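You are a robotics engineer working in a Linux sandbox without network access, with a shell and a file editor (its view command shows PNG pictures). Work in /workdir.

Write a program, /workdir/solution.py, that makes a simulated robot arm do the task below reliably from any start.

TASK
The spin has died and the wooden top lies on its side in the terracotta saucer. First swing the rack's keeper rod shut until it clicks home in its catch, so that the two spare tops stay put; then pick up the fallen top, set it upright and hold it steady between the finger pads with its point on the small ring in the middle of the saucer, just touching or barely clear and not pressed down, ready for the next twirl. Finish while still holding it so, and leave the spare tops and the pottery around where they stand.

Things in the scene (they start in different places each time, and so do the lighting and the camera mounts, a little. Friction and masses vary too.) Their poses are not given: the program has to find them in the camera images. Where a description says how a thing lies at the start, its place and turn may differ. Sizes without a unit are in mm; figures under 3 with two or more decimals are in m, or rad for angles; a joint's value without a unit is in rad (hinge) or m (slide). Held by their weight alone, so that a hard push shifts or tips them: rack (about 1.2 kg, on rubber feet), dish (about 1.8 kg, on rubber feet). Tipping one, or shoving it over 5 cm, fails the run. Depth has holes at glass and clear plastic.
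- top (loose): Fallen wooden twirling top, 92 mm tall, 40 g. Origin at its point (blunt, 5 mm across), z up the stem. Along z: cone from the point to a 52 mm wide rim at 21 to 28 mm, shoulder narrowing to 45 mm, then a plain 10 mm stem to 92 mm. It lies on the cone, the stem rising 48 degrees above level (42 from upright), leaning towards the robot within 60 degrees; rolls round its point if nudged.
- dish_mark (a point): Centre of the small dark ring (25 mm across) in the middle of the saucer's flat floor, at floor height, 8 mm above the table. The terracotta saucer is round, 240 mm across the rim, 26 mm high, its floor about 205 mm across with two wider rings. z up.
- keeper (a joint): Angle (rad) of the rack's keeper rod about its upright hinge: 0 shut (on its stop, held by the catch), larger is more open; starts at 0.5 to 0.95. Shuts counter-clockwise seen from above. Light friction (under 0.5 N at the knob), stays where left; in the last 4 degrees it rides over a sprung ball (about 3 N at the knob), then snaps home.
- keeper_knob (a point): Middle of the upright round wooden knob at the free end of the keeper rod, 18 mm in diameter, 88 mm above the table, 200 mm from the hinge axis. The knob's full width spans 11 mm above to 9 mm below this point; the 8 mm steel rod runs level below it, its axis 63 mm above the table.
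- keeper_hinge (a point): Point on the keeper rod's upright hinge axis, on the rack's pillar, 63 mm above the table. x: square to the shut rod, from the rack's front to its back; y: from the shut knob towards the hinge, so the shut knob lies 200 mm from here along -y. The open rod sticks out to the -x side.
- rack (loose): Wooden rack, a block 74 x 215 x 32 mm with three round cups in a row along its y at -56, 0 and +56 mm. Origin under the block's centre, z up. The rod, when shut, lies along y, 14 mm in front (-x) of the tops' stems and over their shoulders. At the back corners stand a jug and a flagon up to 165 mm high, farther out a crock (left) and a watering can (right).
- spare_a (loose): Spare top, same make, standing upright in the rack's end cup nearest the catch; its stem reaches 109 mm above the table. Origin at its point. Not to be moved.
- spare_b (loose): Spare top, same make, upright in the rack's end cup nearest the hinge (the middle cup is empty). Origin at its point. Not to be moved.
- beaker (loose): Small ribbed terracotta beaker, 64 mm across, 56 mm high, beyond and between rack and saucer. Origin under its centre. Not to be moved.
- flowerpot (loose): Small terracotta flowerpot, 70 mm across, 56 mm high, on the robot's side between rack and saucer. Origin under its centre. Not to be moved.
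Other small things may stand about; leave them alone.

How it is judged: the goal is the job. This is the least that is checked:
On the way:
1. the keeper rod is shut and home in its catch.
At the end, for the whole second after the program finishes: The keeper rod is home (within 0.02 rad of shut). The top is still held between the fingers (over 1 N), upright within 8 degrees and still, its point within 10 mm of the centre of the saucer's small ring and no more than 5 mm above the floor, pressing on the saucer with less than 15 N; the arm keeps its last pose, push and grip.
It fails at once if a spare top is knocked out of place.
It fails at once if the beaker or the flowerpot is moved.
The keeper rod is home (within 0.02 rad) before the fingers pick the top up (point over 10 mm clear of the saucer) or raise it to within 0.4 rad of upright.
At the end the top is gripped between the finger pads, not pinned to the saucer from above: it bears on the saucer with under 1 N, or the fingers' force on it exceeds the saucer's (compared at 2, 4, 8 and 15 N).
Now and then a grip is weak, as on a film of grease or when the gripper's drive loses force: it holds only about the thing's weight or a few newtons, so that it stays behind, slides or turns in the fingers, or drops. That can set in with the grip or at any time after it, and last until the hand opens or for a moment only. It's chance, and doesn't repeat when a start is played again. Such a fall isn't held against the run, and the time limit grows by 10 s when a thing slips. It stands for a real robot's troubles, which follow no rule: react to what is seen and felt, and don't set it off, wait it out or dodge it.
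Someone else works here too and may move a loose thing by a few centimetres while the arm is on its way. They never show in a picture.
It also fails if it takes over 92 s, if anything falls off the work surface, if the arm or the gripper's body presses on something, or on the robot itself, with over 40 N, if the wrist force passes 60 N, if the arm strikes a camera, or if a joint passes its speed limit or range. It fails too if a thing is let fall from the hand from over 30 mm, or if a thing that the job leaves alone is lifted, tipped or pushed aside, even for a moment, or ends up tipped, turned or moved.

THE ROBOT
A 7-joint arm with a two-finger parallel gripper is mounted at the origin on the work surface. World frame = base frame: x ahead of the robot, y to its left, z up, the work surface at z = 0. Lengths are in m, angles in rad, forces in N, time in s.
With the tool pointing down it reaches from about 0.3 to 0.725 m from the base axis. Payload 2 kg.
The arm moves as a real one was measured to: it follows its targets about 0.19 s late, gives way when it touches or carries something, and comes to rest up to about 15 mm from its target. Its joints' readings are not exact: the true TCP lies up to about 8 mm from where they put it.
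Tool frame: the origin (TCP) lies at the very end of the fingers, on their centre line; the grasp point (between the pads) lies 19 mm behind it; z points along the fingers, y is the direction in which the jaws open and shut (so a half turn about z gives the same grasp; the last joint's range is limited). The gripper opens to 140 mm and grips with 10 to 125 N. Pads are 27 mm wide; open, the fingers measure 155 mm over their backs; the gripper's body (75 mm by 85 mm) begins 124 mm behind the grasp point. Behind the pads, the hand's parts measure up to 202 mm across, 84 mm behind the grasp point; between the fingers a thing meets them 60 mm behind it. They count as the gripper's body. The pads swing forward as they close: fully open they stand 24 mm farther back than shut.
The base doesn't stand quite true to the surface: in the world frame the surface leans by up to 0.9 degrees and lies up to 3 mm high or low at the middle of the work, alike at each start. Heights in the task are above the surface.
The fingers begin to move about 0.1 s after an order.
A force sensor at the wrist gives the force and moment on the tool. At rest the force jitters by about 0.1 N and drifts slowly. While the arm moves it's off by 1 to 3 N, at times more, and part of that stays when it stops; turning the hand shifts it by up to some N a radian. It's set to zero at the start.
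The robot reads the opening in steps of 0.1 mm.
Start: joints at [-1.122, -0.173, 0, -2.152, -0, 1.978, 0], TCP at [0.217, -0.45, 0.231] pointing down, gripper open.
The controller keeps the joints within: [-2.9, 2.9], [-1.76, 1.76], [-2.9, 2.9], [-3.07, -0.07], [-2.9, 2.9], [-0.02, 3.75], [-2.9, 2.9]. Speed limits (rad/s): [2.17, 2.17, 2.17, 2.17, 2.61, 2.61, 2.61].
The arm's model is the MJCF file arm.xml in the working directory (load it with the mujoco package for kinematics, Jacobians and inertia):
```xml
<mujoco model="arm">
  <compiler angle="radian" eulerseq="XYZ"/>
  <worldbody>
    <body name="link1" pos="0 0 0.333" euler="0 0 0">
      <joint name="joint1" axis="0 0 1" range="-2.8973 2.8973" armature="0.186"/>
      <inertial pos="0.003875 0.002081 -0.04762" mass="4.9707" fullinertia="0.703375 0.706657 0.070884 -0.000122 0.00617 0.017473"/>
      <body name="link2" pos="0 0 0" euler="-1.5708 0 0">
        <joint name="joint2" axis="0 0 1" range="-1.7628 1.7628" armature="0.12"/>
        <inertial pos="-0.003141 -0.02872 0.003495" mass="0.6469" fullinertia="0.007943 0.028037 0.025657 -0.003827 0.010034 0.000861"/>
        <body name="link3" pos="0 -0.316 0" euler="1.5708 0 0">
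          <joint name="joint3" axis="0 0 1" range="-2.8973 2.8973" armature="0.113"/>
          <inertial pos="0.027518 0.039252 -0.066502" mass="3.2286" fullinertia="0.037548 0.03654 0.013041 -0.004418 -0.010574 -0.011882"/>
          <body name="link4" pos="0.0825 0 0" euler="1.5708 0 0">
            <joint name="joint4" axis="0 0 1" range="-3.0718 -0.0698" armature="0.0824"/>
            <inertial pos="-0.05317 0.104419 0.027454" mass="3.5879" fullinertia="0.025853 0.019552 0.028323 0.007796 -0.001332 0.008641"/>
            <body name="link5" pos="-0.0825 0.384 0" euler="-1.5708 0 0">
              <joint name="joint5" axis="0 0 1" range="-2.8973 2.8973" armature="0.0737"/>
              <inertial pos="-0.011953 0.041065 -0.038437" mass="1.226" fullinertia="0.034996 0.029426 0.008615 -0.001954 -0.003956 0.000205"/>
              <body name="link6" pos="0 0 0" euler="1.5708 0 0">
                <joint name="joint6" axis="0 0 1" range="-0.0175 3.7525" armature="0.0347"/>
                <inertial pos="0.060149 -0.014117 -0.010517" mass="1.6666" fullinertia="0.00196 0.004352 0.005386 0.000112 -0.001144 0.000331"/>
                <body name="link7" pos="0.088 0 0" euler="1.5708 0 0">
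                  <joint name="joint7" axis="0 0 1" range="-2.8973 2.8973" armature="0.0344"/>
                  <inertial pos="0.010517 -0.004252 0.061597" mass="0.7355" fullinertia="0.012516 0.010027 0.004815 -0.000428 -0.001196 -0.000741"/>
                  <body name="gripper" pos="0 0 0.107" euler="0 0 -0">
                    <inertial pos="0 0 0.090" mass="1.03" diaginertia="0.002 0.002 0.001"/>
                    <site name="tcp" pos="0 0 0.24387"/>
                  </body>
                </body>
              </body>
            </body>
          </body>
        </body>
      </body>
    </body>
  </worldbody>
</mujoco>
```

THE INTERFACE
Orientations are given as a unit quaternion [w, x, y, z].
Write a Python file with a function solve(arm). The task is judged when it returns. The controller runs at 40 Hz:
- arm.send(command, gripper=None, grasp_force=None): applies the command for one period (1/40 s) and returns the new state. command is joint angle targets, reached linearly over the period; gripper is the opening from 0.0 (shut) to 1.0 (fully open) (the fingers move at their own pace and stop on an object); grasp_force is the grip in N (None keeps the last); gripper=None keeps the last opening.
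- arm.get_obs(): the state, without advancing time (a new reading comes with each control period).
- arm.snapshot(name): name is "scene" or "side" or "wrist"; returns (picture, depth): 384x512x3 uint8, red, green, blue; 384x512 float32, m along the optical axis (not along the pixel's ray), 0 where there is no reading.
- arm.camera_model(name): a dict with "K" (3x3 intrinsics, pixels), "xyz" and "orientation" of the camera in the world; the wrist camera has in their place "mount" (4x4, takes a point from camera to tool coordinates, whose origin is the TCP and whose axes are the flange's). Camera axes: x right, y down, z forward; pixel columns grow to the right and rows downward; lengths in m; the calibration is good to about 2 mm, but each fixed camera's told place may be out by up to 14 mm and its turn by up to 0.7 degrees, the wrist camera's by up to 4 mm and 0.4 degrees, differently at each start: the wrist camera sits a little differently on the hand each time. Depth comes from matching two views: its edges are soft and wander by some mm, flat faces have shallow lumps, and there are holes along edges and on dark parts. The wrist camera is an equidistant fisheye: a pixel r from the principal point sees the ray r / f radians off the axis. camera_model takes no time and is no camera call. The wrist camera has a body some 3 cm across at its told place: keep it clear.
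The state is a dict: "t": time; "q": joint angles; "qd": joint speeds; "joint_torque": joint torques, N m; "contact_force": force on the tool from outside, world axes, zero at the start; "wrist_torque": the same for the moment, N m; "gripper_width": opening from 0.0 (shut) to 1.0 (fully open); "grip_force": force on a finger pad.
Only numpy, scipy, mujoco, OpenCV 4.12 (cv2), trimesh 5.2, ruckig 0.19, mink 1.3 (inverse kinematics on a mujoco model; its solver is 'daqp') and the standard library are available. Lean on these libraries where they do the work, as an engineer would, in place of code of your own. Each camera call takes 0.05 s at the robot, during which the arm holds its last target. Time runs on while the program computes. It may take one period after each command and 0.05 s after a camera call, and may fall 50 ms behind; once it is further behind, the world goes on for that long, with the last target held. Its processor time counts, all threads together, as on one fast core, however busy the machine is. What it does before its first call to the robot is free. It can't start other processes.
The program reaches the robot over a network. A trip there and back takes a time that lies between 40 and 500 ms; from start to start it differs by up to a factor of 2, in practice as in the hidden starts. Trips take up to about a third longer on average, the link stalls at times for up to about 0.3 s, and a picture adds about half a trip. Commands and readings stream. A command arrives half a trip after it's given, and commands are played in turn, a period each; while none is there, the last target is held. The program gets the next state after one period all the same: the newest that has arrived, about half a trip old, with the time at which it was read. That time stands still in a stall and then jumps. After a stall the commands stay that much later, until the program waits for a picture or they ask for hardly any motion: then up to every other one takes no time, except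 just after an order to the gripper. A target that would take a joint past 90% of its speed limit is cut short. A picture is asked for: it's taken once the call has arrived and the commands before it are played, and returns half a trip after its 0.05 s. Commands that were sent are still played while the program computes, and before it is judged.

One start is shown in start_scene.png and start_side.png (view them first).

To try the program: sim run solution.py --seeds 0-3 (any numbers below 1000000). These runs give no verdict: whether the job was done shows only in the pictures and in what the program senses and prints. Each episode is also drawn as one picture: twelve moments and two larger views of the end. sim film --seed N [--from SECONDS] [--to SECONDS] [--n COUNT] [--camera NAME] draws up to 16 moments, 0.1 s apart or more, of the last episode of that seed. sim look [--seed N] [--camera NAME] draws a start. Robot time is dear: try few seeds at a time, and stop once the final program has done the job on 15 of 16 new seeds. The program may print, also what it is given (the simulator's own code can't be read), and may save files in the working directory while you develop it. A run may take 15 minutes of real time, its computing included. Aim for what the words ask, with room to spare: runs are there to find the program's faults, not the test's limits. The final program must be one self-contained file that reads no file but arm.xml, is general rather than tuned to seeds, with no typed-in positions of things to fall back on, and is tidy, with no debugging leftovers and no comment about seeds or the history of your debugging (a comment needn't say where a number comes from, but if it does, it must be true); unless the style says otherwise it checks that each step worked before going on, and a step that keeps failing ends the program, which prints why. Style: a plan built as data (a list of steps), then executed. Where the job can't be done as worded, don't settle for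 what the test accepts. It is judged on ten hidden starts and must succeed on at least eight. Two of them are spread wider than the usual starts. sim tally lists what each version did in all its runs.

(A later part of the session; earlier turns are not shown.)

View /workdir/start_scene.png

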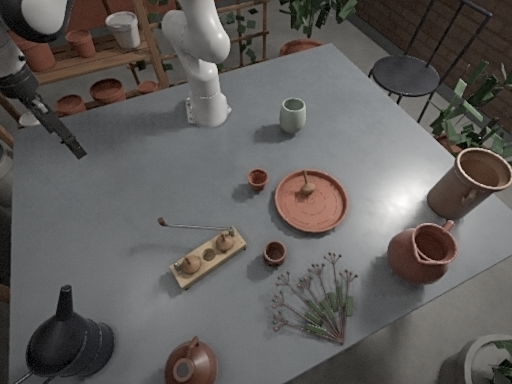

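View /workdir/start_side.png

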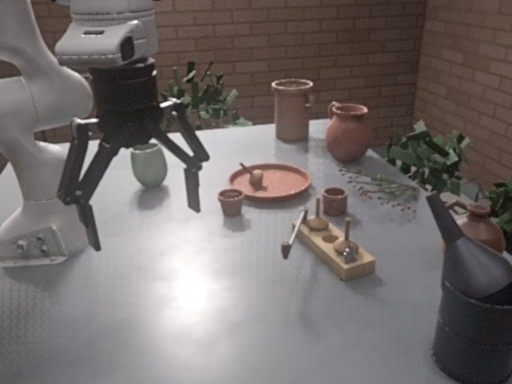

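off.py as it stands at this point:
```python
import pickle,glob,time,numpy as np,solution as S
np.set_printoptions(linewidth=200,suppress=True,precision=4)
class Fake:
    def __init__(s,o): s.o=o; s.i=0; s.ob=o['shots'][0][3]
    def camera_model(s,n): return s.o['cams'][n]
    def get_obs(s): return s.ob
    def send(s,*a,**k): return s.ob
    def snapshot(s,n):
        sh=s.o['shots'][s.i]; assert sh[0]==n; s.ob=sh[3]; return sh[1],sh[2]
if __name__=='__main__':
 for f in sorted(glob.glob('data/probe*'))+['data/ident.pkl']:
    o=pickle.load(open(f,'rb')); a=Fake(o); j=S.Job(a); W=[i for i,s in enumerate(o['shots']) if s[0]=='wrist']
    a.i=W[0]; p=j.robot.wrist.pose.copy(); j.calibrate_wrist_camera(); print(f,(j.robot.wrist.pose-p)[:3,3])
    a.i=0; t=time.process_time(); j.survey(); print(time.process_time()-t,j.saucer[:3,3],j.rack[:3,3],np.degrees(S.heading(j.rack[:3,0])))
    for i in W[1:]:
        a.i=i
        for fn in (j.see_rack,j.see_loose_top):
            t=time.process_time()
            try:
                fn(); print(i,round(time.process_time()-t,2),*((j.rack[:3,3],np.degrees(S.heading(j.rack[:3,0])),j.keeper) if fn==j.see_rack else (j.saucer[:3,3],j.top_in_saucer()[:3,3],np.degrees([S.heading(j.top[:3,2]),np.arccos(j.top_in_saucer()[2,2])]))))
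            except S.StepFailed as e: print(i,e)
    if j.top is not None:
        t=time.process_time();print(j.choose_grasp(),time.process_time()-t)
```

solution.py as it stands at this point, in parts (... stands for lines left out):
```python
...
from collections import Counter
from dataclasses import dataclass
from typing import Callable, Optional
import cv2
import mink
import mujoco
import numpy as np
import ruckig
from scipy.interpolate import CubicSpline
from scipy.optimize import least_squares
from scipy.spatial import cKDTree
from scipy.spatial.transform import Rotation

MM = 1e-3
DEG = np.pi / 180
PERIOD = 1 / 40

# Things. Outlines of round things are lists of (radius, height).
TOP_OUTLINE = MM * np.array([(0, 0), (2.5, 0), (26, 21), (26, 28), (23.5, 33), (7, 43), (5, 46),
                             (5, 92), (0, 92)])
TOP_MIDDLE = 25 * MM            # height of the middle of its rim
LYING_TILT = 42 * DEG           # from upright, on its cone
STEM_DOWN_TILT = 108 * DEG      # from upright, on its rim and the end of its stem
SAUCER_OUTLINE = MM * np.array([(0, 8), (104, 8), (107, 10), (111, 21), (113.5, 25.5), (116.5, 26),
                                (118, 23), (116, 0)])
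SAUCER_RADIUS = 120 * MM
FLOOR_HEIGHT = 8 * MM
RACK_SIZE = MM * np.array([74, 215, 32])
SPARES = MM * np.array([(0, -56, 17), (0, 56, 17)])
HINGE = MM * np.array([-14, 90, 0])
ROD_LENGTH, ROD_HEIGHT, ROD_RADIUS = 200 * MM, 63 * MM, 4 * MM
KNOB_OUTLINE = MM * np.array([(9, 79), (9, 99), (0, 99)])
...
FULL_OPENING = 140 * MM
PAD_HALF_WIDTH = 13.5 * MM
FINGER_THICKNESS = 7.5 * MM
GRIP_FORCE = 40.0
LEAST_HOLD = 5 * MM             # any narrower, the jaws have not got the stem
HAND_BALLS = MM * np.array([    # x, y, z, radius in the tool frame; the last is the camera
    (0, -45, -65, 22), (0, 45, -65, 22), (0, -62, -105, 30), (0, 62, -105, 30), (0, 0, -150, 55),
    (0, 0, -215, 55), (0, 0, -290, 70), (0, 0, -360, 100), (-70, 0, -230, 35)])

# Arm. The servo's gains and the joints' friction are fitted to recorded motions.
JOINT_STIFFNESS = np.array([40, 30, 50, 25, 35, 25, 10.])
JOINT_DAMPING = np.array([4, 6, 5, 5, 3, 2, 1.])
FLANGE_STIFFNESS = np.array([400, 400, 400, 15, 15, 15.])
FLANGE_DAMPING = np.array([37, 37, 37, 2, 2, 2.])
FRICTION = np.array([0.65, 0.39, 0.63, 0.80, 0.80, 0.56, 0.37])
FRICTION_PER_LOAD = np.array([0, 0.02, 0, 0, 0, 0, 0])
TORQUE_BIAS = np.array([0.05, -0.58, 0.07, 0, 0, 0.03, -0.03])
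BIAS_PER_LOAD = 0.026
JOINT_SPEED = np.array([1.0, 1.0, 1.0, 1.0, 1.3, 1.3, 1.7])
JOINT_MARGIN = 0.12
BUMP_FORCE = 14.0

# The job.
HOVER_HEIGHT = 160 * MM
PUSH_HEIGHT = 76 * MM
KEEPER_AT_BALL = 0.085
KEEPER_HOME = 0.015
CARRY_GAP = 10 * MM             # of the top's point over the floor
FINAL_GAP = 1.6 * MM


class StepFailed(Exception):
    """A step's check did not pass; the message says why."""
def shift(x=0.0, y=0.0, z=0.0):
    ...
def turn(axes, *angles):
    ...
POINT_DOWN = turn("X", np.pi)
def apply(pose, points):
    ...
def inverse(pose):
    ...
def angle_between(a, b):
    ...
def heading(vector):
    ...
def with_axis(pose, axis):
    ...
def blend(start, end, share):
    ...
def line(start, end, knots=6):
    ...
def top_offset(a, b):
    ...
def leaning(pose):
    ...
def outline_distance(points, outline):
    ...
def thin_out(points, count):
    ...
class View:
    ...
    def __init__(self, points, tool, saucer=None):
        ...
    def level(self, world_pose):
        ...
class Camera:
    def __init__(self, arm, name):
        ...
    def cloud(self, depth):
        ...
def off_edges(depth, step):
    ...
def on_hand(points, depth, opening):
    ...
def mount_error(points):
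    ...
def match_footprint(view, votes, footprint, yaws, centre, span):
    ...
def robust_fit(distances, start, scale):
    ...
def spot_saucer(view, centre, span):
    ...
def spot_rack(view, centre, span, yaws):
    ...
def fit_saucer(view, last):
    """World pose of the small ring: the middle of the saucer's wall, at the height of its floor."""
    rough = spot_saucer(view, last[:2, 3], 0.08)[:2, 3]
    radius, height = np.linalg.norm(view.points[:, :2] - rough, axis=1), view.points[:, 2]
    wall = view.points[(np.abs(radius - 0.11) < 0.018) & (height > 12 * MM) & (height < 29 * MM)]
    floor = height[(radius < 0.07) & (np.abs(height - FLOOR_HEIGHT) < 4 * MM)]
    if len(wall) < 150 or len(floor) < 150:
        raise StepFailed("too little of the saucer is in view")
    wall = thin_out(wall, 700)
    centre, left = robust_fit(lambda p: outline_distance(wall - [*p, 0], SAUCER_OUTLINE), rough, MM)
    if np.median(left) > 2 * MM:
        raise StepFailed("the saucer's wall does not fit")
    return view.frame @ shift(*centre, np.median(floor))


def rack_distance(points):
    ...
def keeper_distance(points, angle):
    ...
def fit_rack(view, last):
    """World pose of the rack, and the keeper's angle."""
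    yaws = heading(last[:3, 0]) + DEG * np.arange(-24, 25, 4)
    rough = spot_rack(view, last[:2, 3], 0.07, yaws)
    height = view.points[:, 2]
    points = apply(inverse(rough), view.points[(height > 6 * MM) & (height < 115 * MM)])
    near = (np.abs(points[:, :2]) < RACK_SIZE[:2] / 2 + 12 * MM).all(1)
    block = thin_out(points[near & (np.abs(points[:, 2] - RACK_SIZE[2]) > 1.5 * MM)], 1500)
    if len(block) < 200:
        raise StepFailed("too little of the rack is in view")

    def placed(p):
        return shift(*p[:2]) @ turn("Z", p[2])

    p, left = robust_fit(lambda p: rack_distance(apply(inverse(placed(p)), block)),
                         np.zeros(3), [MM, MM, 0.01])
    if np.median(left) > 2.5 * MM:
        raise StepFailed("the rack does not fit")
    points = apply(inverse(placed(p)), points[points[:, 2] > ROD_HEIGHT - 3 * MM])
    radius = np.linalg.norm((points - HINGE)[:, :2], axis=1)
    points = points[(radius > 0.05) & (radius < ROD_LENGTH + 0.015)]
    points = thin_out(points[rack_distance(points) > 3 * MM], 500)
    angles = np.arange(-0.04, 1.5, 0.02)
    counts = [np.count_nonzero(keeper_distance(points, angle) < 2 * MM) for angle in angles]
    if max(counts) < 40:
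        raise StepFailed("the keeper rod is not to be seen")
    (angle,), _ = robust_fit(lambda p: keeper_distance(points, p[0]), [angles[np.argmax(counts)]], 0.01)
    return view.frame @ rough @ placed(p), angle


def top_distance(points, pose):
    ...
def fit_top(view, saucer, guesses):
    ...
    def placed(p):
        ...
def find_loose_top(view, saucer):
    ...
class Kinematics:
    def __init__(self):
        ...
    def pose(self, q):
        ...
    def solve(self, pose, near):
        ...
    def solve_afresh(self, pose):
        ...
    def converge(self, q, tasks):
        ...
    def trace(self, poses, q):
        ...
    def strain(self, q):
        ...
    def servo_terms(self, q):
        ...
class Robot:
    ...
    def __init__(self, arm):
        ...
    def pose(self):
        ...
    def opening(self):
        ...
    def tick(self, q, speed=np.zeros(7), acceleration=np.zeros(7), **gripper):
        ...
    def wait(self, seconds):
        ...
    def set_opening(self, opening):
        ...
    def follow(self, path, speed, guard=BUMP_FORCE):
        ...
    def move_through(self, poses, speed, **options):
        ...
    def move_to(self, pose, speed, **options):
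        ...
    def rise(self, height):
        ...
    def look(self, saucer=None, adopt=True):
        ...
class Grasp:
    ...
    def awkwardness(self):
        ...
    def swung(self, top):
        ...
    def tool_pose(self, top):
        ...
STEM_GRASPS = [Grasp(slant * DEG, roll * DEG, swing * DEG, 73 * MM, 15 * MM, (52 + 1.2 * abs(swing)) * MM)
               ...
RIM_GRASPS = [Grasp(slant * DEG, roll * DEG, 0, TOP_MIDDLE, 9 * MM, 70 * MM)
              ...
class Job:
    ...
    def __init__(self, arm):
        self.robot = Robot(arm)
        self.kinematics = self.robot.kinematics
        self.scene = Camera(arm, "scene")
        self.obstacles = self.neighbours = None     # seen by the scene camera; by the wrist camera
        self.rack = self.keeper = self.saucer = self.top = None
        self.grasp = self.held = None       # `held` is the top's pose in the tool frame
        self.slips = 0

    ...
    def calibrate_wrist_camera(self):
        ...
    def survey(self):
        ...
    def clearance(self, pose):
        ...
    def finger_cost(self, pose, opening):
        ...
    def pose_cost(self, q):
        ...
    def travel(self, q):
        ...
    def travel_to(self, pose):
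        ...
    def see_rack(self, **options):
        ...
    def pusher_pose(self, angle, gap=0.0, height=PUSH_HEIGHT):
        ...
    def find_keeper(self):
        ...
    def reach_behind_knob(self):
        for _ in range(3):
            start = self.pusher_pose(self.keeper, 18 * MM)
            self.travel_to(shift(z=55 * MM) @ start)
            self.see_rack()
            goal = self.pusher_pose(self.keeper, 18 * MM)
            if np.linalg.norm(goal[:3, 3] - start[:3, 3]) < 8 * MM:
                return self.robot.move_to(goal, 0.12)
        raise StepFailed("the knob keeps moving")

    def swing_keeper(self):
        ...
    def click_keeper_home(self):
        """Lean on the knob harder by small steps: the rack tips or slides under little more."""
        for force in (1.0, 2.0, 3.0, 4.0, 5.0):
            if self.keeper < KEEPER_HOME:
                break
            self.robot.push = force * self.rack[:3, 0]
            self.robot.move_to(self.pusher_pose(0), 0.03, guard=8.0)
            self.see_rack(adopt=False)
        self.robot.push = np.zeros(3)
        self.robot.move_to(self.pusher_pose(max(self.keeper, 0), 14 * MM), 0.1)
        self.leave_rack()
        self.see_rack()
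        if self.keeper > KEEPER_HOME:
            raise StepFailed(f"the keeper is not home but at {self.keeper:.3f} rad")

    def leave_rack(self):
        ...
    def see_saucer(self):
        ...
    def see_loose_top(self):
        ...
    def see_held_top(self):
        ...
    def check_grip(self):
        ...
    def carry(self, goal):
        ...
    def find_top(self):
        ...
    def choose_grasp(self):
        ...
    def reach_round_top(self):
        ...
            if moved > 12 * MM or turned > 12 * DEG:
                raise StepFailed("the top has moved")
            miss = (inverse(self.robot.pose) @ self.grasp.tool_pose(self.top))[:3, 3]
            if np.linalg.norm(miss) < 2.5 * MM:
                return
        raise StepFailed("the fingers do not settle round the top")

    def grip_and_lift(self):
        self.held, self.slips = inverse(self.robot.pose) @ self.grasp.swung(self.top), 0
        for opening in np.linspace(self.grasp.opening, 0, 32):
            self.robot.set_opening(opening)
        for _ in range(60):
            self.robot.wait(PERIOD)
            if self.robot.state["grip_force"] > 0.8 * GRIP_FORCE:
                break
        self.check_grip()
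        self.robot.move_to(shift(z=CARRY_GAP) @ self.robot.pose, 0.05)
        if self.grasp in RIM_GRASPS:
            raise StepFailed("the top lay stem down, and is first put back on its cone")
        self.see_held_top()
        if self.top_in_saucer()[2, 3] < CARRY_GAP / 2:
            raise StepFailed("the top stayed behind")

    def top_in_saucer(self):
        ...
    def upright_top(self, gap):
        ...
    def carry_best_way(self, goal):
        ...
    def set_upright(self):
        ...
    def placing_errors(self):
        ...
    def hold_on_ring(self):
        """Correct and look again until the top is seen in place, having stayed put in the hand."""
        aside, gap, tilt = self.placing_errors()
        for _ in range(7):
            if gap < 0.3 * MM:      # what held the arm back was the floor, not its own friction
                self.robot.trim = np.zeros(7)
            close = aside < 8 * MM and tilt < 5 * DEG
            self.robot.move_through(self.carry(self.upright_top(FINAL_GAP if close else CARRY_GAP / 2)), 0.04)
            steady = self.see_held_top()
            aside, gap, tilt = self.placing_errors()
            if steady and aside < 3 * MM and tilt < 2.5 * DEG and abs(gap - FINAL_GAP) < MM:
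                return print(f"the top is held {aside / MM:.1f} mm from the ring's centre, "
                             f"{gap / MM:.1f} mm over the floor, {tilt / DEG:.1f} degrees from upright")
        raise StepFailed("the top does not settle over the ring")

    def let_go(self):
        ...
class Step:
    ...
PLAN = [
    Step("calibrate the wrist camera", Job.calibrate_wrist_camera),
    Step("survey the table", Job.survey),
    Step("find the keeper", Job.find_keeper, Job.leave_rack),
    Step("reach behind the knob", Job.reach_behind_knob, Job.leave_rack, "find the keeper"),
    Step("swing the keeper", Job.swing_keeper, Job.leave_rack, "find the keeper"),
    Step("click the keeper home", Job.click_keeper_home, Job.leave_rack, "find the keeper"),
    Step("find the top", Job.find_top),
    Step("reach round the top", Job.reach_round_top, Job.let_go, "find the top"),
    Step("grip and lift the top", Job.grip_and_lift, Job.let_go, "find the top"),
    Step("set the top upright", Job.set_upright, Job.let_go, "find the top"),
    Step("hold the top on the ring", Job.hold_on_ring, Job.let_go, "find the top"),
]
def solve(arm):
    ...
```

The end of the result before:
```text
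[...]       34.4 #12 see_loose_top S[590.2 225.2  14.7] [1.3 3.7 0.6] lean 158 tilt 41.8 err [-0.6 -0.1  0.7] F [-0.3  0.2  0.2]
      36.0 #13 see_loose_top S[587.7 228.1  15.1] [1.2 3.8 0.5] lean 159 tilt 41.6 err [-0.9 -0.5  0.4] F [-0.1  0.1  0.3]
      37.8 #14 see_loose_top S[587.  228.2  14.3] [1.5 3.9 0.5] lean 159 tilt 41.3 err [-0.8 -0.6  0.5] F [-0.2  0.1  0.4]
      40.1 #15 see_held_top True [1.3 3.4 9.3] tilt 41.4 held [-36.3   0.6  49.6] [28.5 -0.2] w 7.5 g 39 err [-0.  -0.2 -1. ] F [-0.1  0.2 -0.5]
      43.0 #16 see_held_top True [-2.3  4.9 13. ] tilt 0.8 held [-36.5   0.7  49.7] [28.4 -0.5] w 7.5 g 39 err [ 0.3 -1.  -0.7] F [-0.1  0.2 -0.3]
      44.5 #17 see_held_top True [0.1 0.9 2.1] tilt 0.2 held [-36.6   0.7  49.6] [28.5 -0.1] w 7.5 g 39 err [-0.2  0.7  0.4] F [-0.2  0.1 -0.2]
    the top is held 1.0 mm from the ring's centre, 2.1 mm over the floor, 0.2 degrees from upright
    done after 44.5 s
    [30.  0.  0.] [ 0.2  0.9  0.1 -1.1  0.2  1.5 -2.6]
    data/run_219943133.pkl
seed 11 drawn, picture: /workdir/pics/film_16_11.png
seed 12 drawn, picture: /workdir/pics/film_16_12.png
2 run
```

```bash
cd /workdir; cat > an7.py <<'E'
from off import *
np.set_printoptions(precision=1)
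o=pickle.load(open('data/run_219835532.pkl','rb'));k=S.Kinematics()
for i in (10,15):
  for c,b,q in o['log'][o['shots'][i][4]['n']+24:o['shots'][i+1][4]['n']:3]: print(round(b['t'],2),round(b['gripper_width']*140,1),round(b['grip_force'],1),k.pose(b['q'])[:3,3]*1000,b['contact_force'])
import cv2
o2=pickle.load(open('data/run_219830044.pkl','rb'))
cv2.imwrite('m.png',np.hstack([cv2.resize(x['shots'][i][1][130:270,185:305,::-1],None,fx=3.3,fy=3.3,interpolation=cv2.INTER_CUBIC) for x,i in((o,10),(o,11),(o2,10),(o2,11))]))
E
python an7.py
```

View /workdir/m.png

```text
20.12 24.6 0.0 [546.  241.4  53.6] [-0.5 -0.3  0. ]
20.2 19.6 0.0 [546.  241.4  53.6] [-0.3 -0.3  0.1]
20.27 14.5 0.0 [546.  241.4  53.6] [-0.4 -0.3 -0. ]
20.35 9.6 4.4 [546.1 241.5  53.6] [-0.4  0.2 -0.2]
20.43 7.6 39.0 [546.3 241.6  53.8] [-0.4 -0.2  0.2]
20.5 7.6 39.0 [546.3 241.6  53.8] [-0.7 -0.4  0.2]
20.57 7.6 40.0 [546.3 241.6  53.8] [-0.9 -0.3  0.6]
20.65 9.5 5.7 [546.3 241.6  53.8] [-0.3 -0.3 -0.3]
20.73 9.6 3.7 [546.3 241.6  53.8] [-0.6 -0.3 -0.3]
20.8 9.6 3.6 [546.4 241.6  54.1] [-0.4 -0.1 -0.6]
20.88 9.6 3.5 [546.5 241.5  55. ] [-0.4 -0.1 -0.3]
20.95 9.6 3.5 [546.6 241.5  56.5] [-0.2 -0.6 -0.4]
21.02 7.3 42.0 [546.5 241.4  58. ] [-0.2 -0.5 -0.8]
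21.09 7.3 42.0 [546.3 241.4  59.3] [-0.5 -0.2 -0.6]
21.18 7.3 42.0 [546.1 241.4  60.8] [-0.6 -0.2 -0.9]
21.25 7.3 42.0 [546.1 241.4  61.7] [-0.5 -0.3 -0.9]
21.32 7.3 42.0 [546.  241.3  62.2] [-0.5 -0.4 -0.8]
21.4 7.3 42.0 [546.  241.3  62.4] [-0.5 -0.3 -0.6]
21.48 7.3 42.0 [546.  241.3  62.5] [-0.6 -0.2 -0.9]
33.6 24.6 0.0 [547.4 283.9  53.5] [-0.7 -0.2  0. ]
33.67 19.6 0.0 [547.4 283.9  53.5] [-0.5 -0.   0. ]
33.75 14.5 0.0 [547.4 283.9  53.5] [-0.5 -0.2  0.1]
33.83 9.6 4.2 [547.4 283.9  53.5] [-1.   0.1  0.9]
33.9 7.6 39.1 [547.4 283.9  53.5] [-1.4  0.2  3.2]
33.98 7.6 39.1 [547.4 283.9  53.5] [-1.6  0.2  2.9]
34.05 7.6 39.1 [547.4 283.9  53.5] [-1.5  0.3  3. ]
34.12 7.6 39.1 [547.4 283.9  53.5] [-1.6  0.2  2.9]
34.2 7.6 39.9 [547.5 284.   53.7] [-0.7 -0.1 -0.5]
34.27 9.6 5.4 [547.5 283.9  54.1] [-0.5 -0.1 -0.4]
34.35 9.6 3.4 [547.6 283.8  55.2] [-0.5 -0.4 -0.4]
34.42 9.6 3.3 [547.6 283.6  56.7] [-0.5 -0.2 -0.5]
34.5 7.3 42.1 [547.6 283.6  58.5] [-0.6  0.1 -0.9]
34.58 7.3 42.1 [547.5 283.7  60.1] [-0.6 -0.2 -0.8]
34.65 7.3 42.1 [547.4 283.7  61.3] [-0.6  0.  -0.5]
34.73 7.3 42.1 [547.3 283.7  62.1] [-0.4  0.  -0.4]
34.8 7.3 42.1 [547.3 283.7  62.5] [-0.6 -0.2 -0.6]
34.88 7.3 42.1 [547.3 283.7  62.6] [-0.5 -0.2 -0.7]
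34.95 7.3 42.1 [547.2 283.6  62.6] [-0.5 -0.1 -0.8]
```

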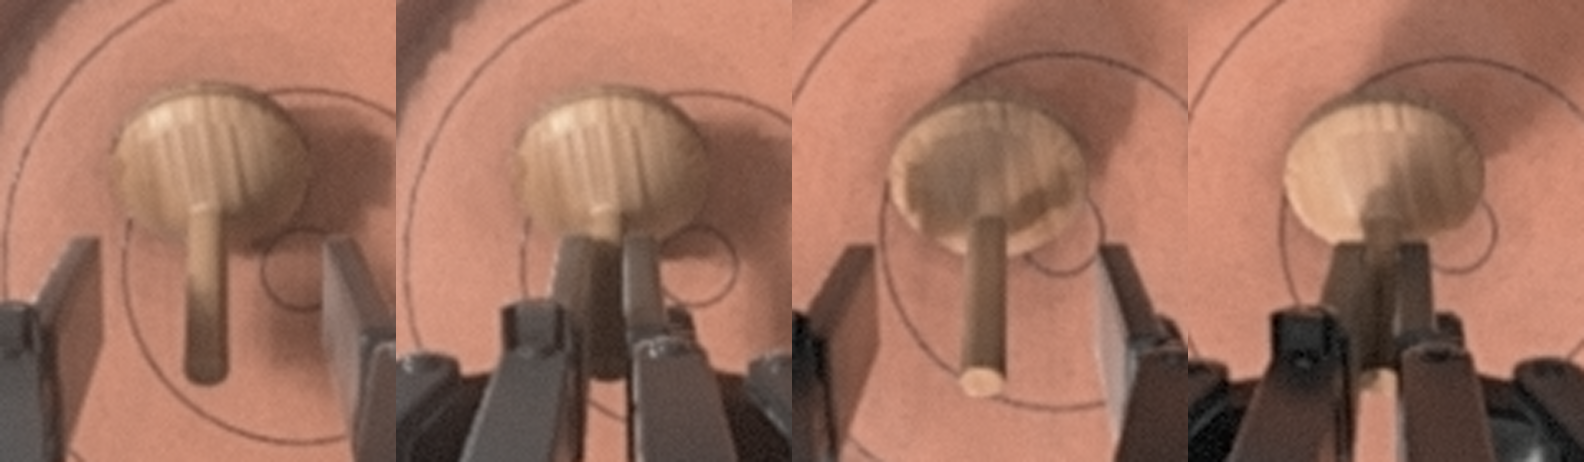

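```bash
cd /workdir; python - <<'E'
s=open('solution.py').read()
def rep(a,b):
    global s
    assert s.count(a)==1,a
    s=s.replace(a,b)
rep("KEEPER_HOME = 0.015","KEEPER_HOME = 0.01")
rep("last[:2, 3], 0.08)","last[:2, 3], 0.1)")
rep("last[:2, 3], 0.07, yaws)","last[:2, 3], 0.1, yaws)")
rep("move_to(goal, 0.12)","move_to(goal, 0.1, guard=6.0)")
rep("# Things. Outlines of round things are lists of (radius, height).","# Things, from their descriptions and from depth pictures. Outlines are lists of (radius, height).")
rep("# Arm. The servo's gains and the joints' friction are fitted to recorded motions.","# Arm. An approximate model of its servo and its joints' friction, matched to recorded motions.")
rep('''            raise StepFailed(f"the keeper is not home but at {self.keeper:.3f} rad")
''','''            raise StepFailed(f"the keeper is not home but at {self.keeper:.3f} rad")
        print(f"the keeper is home, seen at {self.keeper:.3f} rad")
''')
rep('''        aside, gap, tilt = self.placing_errors()
        for _ in range(7):''','''        aside, gap, tilt = self.placing_errors()
        for _ in range(7):''')
rep('''        self.grasp = self.held = None       # `held` is the top's pose in the tool frame
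''','''        self.grasp = self.held = None              # `held` is the top's pose in the tool frame
''')
rep('''    def grip_and_lift(self):
''','''    def grip_and_lift(self):
        """Shut the jaws slowly, so that the top has time to roll into line, and lift it a little."""
''')
open('solution.py','w').write(s)
E
python -m pyflakes solution.py 2>/dev/null; sim run solution.py --seeds 100-107
```

```text
seed 100: ran (25.41 s, 0.43 s of it while the program computed)
  peaks (forces smoothed over 0.04 s; joint_speed as a share of its limit): {'wrist_N': 4.26, 'joint_speed': 0.61}
  printed:
    the keeper is home, seen at -0.012 rad
    the top is held 0.8 mm from the ring's centre, 1.8 mm over the floor, 0.7 degrees from upright
    done after 24.1 s
seed 101: ran (27.55 s, 0.24 s of it while the program computed)
  peaks (forces smoothed over 0.04 s; joint_speed as a share of its limit): {'wrist_N': 2.99, 'joint_speed': 0.65}
  printed:
    the keeper is home, seen at -0.010 rad
    the top is held 0.3 mm from the ring's centre, 1.8 mm over the floor, 0.1 degrees from upright
    done after 26.2 s
seed 102: ran (27.22 s, 0.28 s of it while the program computed)
  peaks (forces smoothed over 0.04 s; joint_speed as a share of its limit): {'wrist_N': 3.19, 'joint_speed': 0.58}
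  printed:
    the keeper is home, seen at -0.007 rad
    the top is held 0.5 mm from the ring's centre, 1.9 mm over the floor, 0.1 degrees from upright
    done after 25.9 s
seed 103: ran (26.47 s, 0.3 s of it while the program computed)
  peaks (forces smoothed over 0.04 s; joint_speed as a share of its limit): {'wrist_N': 3.27, 'joint_speed': 0.65}
  printed:
    the keeper is home, seen at -0.009 rad
    the top is held 0.5 mm from the ring's centre, 1.8 mm over the floor, 0.3 degrees from upright
    done after 25.1 s
seed 104: ran (25.78 s, 0.57 s of it while the program computed)
  peaks (forces smoothed over 0.04 s; joint_speed as a share of its limit): {'wrist_N': 3.21, 'joint_speed': 0.6}
  printed:
    the keeper is home, seen at -0.012 rad
    the top is held 0.6 mm from the ring's centre, 1.6 mm over the floor, 0.2 degrees from upright
    done after 24.4 s
seed 105: ran (26.43 s, 0.4 s of it while the program computed)
  peaks (forces smoothed over 0.04 s; joint_speed as a share of its limit): {'wrist_N': 3.05, 'joint_speed': 0.55}
  printed:
    the keeper is home, seen at -0.012 rad
    the top is held 0.7 mm from the ring's centre, 1.3 mm over the floor, 0.3 degrees from upright
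    done after 25.1 s
seed 106: ran (28.12 s, 0.53 s of it while the program computed)
  peaks (forces smoothed over 0.04 s; joint_speed as a share of its limit): {'wrist_N': 2.92, 'joint_speed': 0.65}
  printed:
    the keeper is home, seen at -0.010 rad
    the top is held 1.2 mm from the ring's centre, 2.2 mm over the floor, 0.4 degrees from upright
    done after 26.8 s
seed 107: ran (27.77 s, 0.31 s of it while the program computed)
  peaks (forces smoothed over 0.04 s; joint_speed as a share of its limit): {'wrist_N': 3.07, 'joint_speed': 0.65}
  printed:
    the keeper is home, seen at -0.012 rad
    the top is held 0.7 mm from the ring's centre, 2.2 mm over the floor, 0.3 degrees from upright
    done after 26.4 s
seed 100 drawn, picture: /workdir/pics/film_24_100.png
seed 101 drawn, picture: /workdir/pics/film_24_101.png
seed 102 drawn, picture: /workdir/pics/film_24_102.png
seed 103 drawn, picture: /workdir/pics/film_24_103.png
seed 104 drawn, picture: /workdir/pics/film_24_104.png
seed 105 drawn, picture: /workdir/pics/film_24_105.png
seed 106 drawn, picture: /workdir/pics/film_24_106.png
seed 107 drawn, picture: /workdir/pics/film_24_107.png
8 run
```

```bash
cd /workdir; sim run solution.py --seeds 108-115; python - <<'E'
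import cv2,glob,numpy as np
for k,r in enumerate((range(100,108),range(108,116))):
    T=[]
    for s in r:
        im=cv2.imread(glob.glob(f'pics/film_*_{s}.png')[0])
        T.append(np.hstack([np.vstack([im[:225,:300],im[450:675,900:]]),im[675:,600:]]))
    cv2.imwrite(f'm{k}.png',np.vstack([np.hstack(T[i:i+2]) for i in range(0,8,2)]))
E
```

View /workdir/m0.png

View /workdir/m1.png

```text
seed 108: ran (26.26 s, 0.39 s of it while the program computed)
  peaks (forces smoothed over 0.04 s; joint_speed as a share of its limit): {'wrist_N': 3.3, 'joint_speed': 0.58}
  printed:
    the keeper is home, seen at -0.013 rad
    the top is held 0.2 mm from the ring's centre, 1.4 mm over the floor, 0.5 degrees from upright
    done after 24.9 s
seed 109: ran (27.87 s, 0.46 s of it while the program computed)
  peaks (forces smoothed over 0.04 s; joint_speed as a share of its limit): {'wrist_N': 3.17, 'joint_speed': 0.65}
  printed:
    the keeper is home, seen at -0.005 rad
    the top is held 1.1 mm from the ring's centre, 2.2 mm over the floor, 0.5 degrees from upright
    done after 26.5 s
seed 110: ran (25.49 s, 0.52 s of it while the program computed)
  peaks (forces smoothed over 0.04 s; joint_speed as a share of its limit): {'wrist_N': 3.27, 'joint_speed': 0.65}
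  printed:
    the keeper is home, seen at -0.007 rad
    the top is held 0.6 mm from the ring's centre, 1.8 mm over the floor, 0.4 degrees from upright
    done after 24.1 s
seed 111: ran (24.31 s, 0.6 s of it while the program computed)
  peaks (forces smoothed over 0.04 s; joint_speed as a share of its limit): {'wrist_N': 3.16, 'joint_speed': 0.54}
  printed:
    the keeper is home, seen at -0.012 rad
    the top is held 1.3 mm from the ring's centre, 2.1 mm over the floor, 0.4 degrees from upright
    done after 23.0 s
seed 112: ran (26.45 s, 0.57 s of it while the program computed)
  peaks (forces smoothed over 0.04 s; joint_speed as a share of its limit): {'wrist_N': 3.04, 'joint_speed': 0.6}
  printed:
    the keeper is home, seen at -0.007 rad
    the top is held 1.1 mm from the ring's centre, 2.0 mm over the floor, 0.3 degrees from upright
    done after 25.1 s
seed 113: ran (26.11 s, 0.72 s of it while the program computed)
  peaks (forces smoothed over 0.04 s; joint_speed as a share of its limit): {'wrist_N': 3.4, 'joint_speed': 0.57}
  printed:
    the keeper is home, seen at -0.007 rad
    the top is held 0.3 mm from the ring's centre, 1.6 mm over the floor, 0.1 degrees from upright
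    done after 24.8 s
seed 114: ran (25.78 s, 0.36 s of it while the program computed)
  peaks (forces smoothed over 0.04 s; joint_speed as a share of its limit): {'wrist_N': 2.94, 'joint_speed': 0.65}
  printed:
    the keeper is home, seen at -0.014 rad
    the top is held 0.4 mm from the ring's centre, 1.7 mm over the floor, 0.2 degrees from upright
    done after 24.4 s
seed 115: ran (25.57 s, 0.5 s of it while the program computed)
  peaks (forces smoothed over 0.04 s; joint_speed as a share of its limit): {'wrist_N': 3.02, 'joint_speed': 0.65}
  printed:
    the keeper is home, seen at -0.006 rad
    the top is held 0.8 mm from the ring's centre, 1.8 mm over the floor, 0.2 degrees from upright
    done after 24.2 s
seed 108 drawn, picture: /workdir/pics/film_32_108.png
seed 109 drawn, picture: /workdir/pics/film_32_109.png
seed 110 drawn, picture: /workdir/pics/film_32_110.png
seed 111 drawn, picture: /workdir/pics/film_32_111.png
seed 112 drawn, picture: /workdir/pics/film_32_112.png
seed 113 drawn, picture: /workdir/pics/film_32_113.png
seed 114 drawn, picture: /workdir/pics/film_32_114.png
seed 115 drawn, picture: /workdir/pics/film_32_115.png
8 run
```

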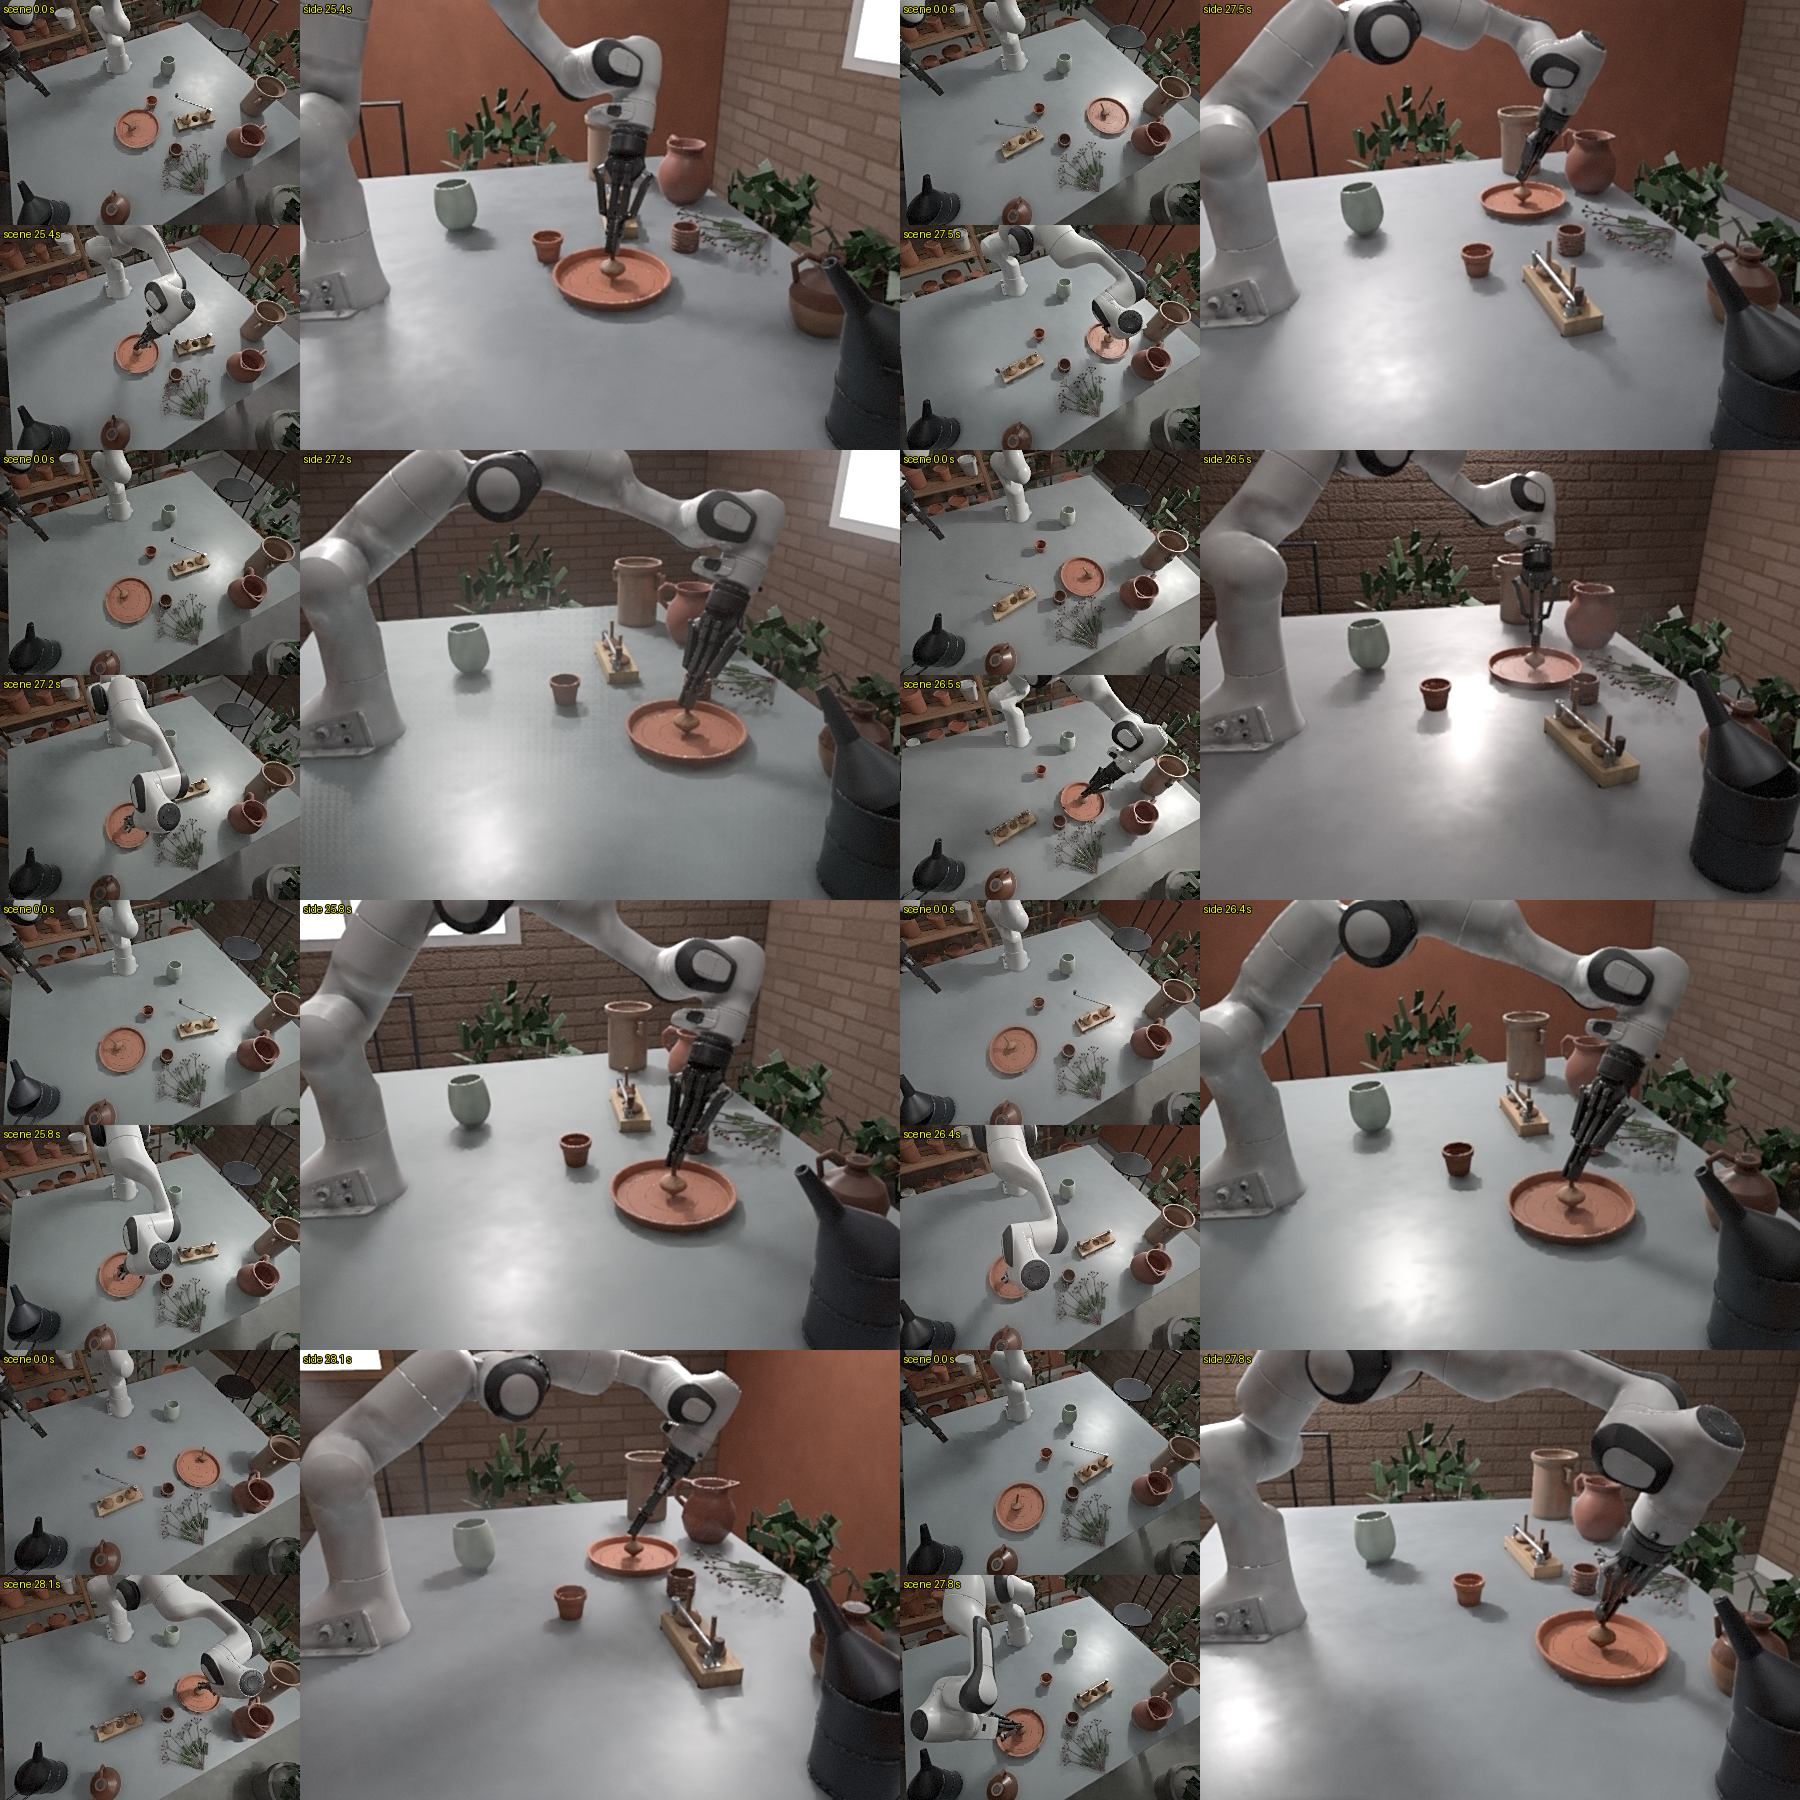

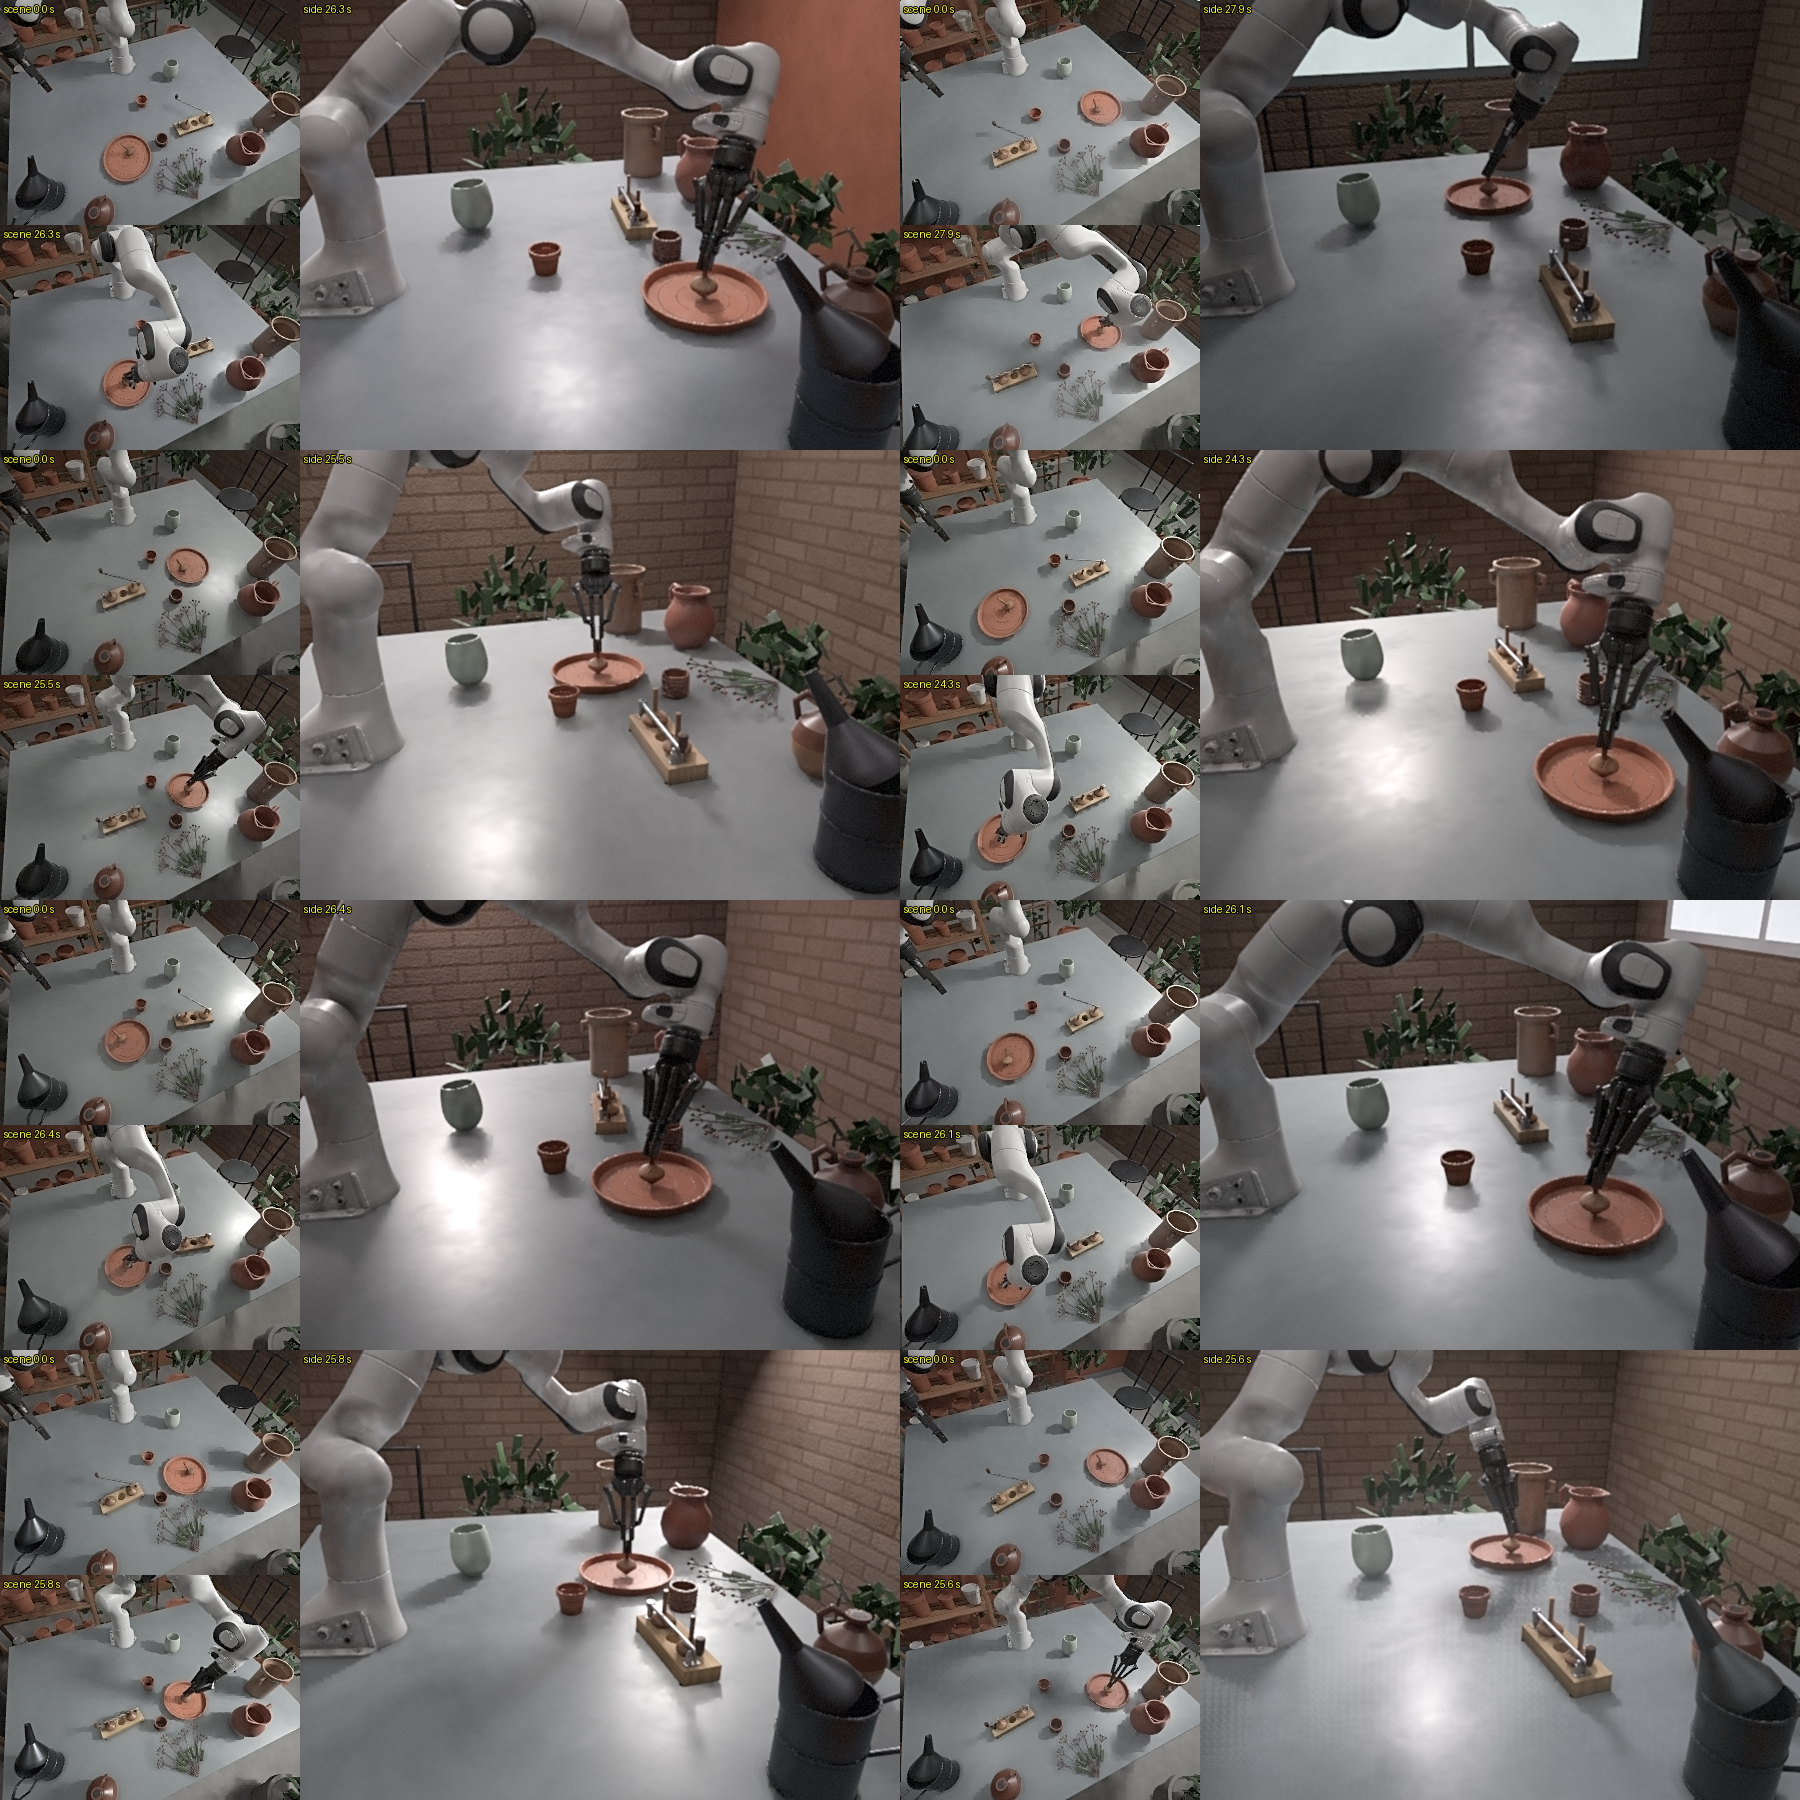

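```bash
cd /workdir; mkdir -p dev_files; mv an*.py off*.py probe.py ident.py show.py shots.py tail.py touch.py drop.py down.py dev.py dev2.py m*.png data dev_files/; rm -rf __pycache__; sim tally; ls; grep -n -i "seed\|debug\|pickle" solution.py
```

```text
version 1, probe.py: 2 runs, on seeds 1-2; peak wrist force 1 N, highest fall 0 mm, largest shift of a thing to be left alone 0 mm
version 2, ident.py: 1 runs, on seeds 3; peak wrist force 0 N, highest fall 0 mm, largest shift of a thing to be left alone 0 mm
version 3, ident.py: 1 runs, on seeds 3; peak wrist force 1 N, highest fall 0 mm, largest shift of a thing to be left alone 0 mm
version 4, dev.py: 1 runs, on seeds 1; peak wrist force 3 N, highest fall 0 mm, largest shift of a thing to be left alone 0 mm
version 5, dev.py: 4 runs, on seeds 2-5; peak wrist force 3 N, highest fall 1 mm, largest shift of a thing to be left alone 0 mm
version 6, dev.py: 3 runs, on seeds 6-8; peak wrist force 10 N, highest fall 10 mm, largest shift of a thing to be left alone 0 mm
version 7, dev.py: 2 runs, on seeds 9-10; peak wrist force 3 N, highest fall 15 mm, largest shift of a thing to be left alone 0 mm
version 8, dev2.py: 2 runs, on seeds 11-12; peak wrist force 5 N, highest fall 2 mm, largest shift of a thing to be left alone 0 mm
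version 9, solution.py as it stands: 16 runs, on seeds 100-115; peak wrist force 4 N, highest fall 0 mm, largest shift of a thing to be left alone 0 mm
arm.xml
dev_files
pics
solution.py
start_scene.png
start_side.png
419:        seed = np.array([bearing, 0.2, 0, -2.1, 0, 2.3, last])
421:        self.posture.set_target(seed)
422:        return self.solve(pose, self.converge(seed, [self.reach, self.posture]))
```

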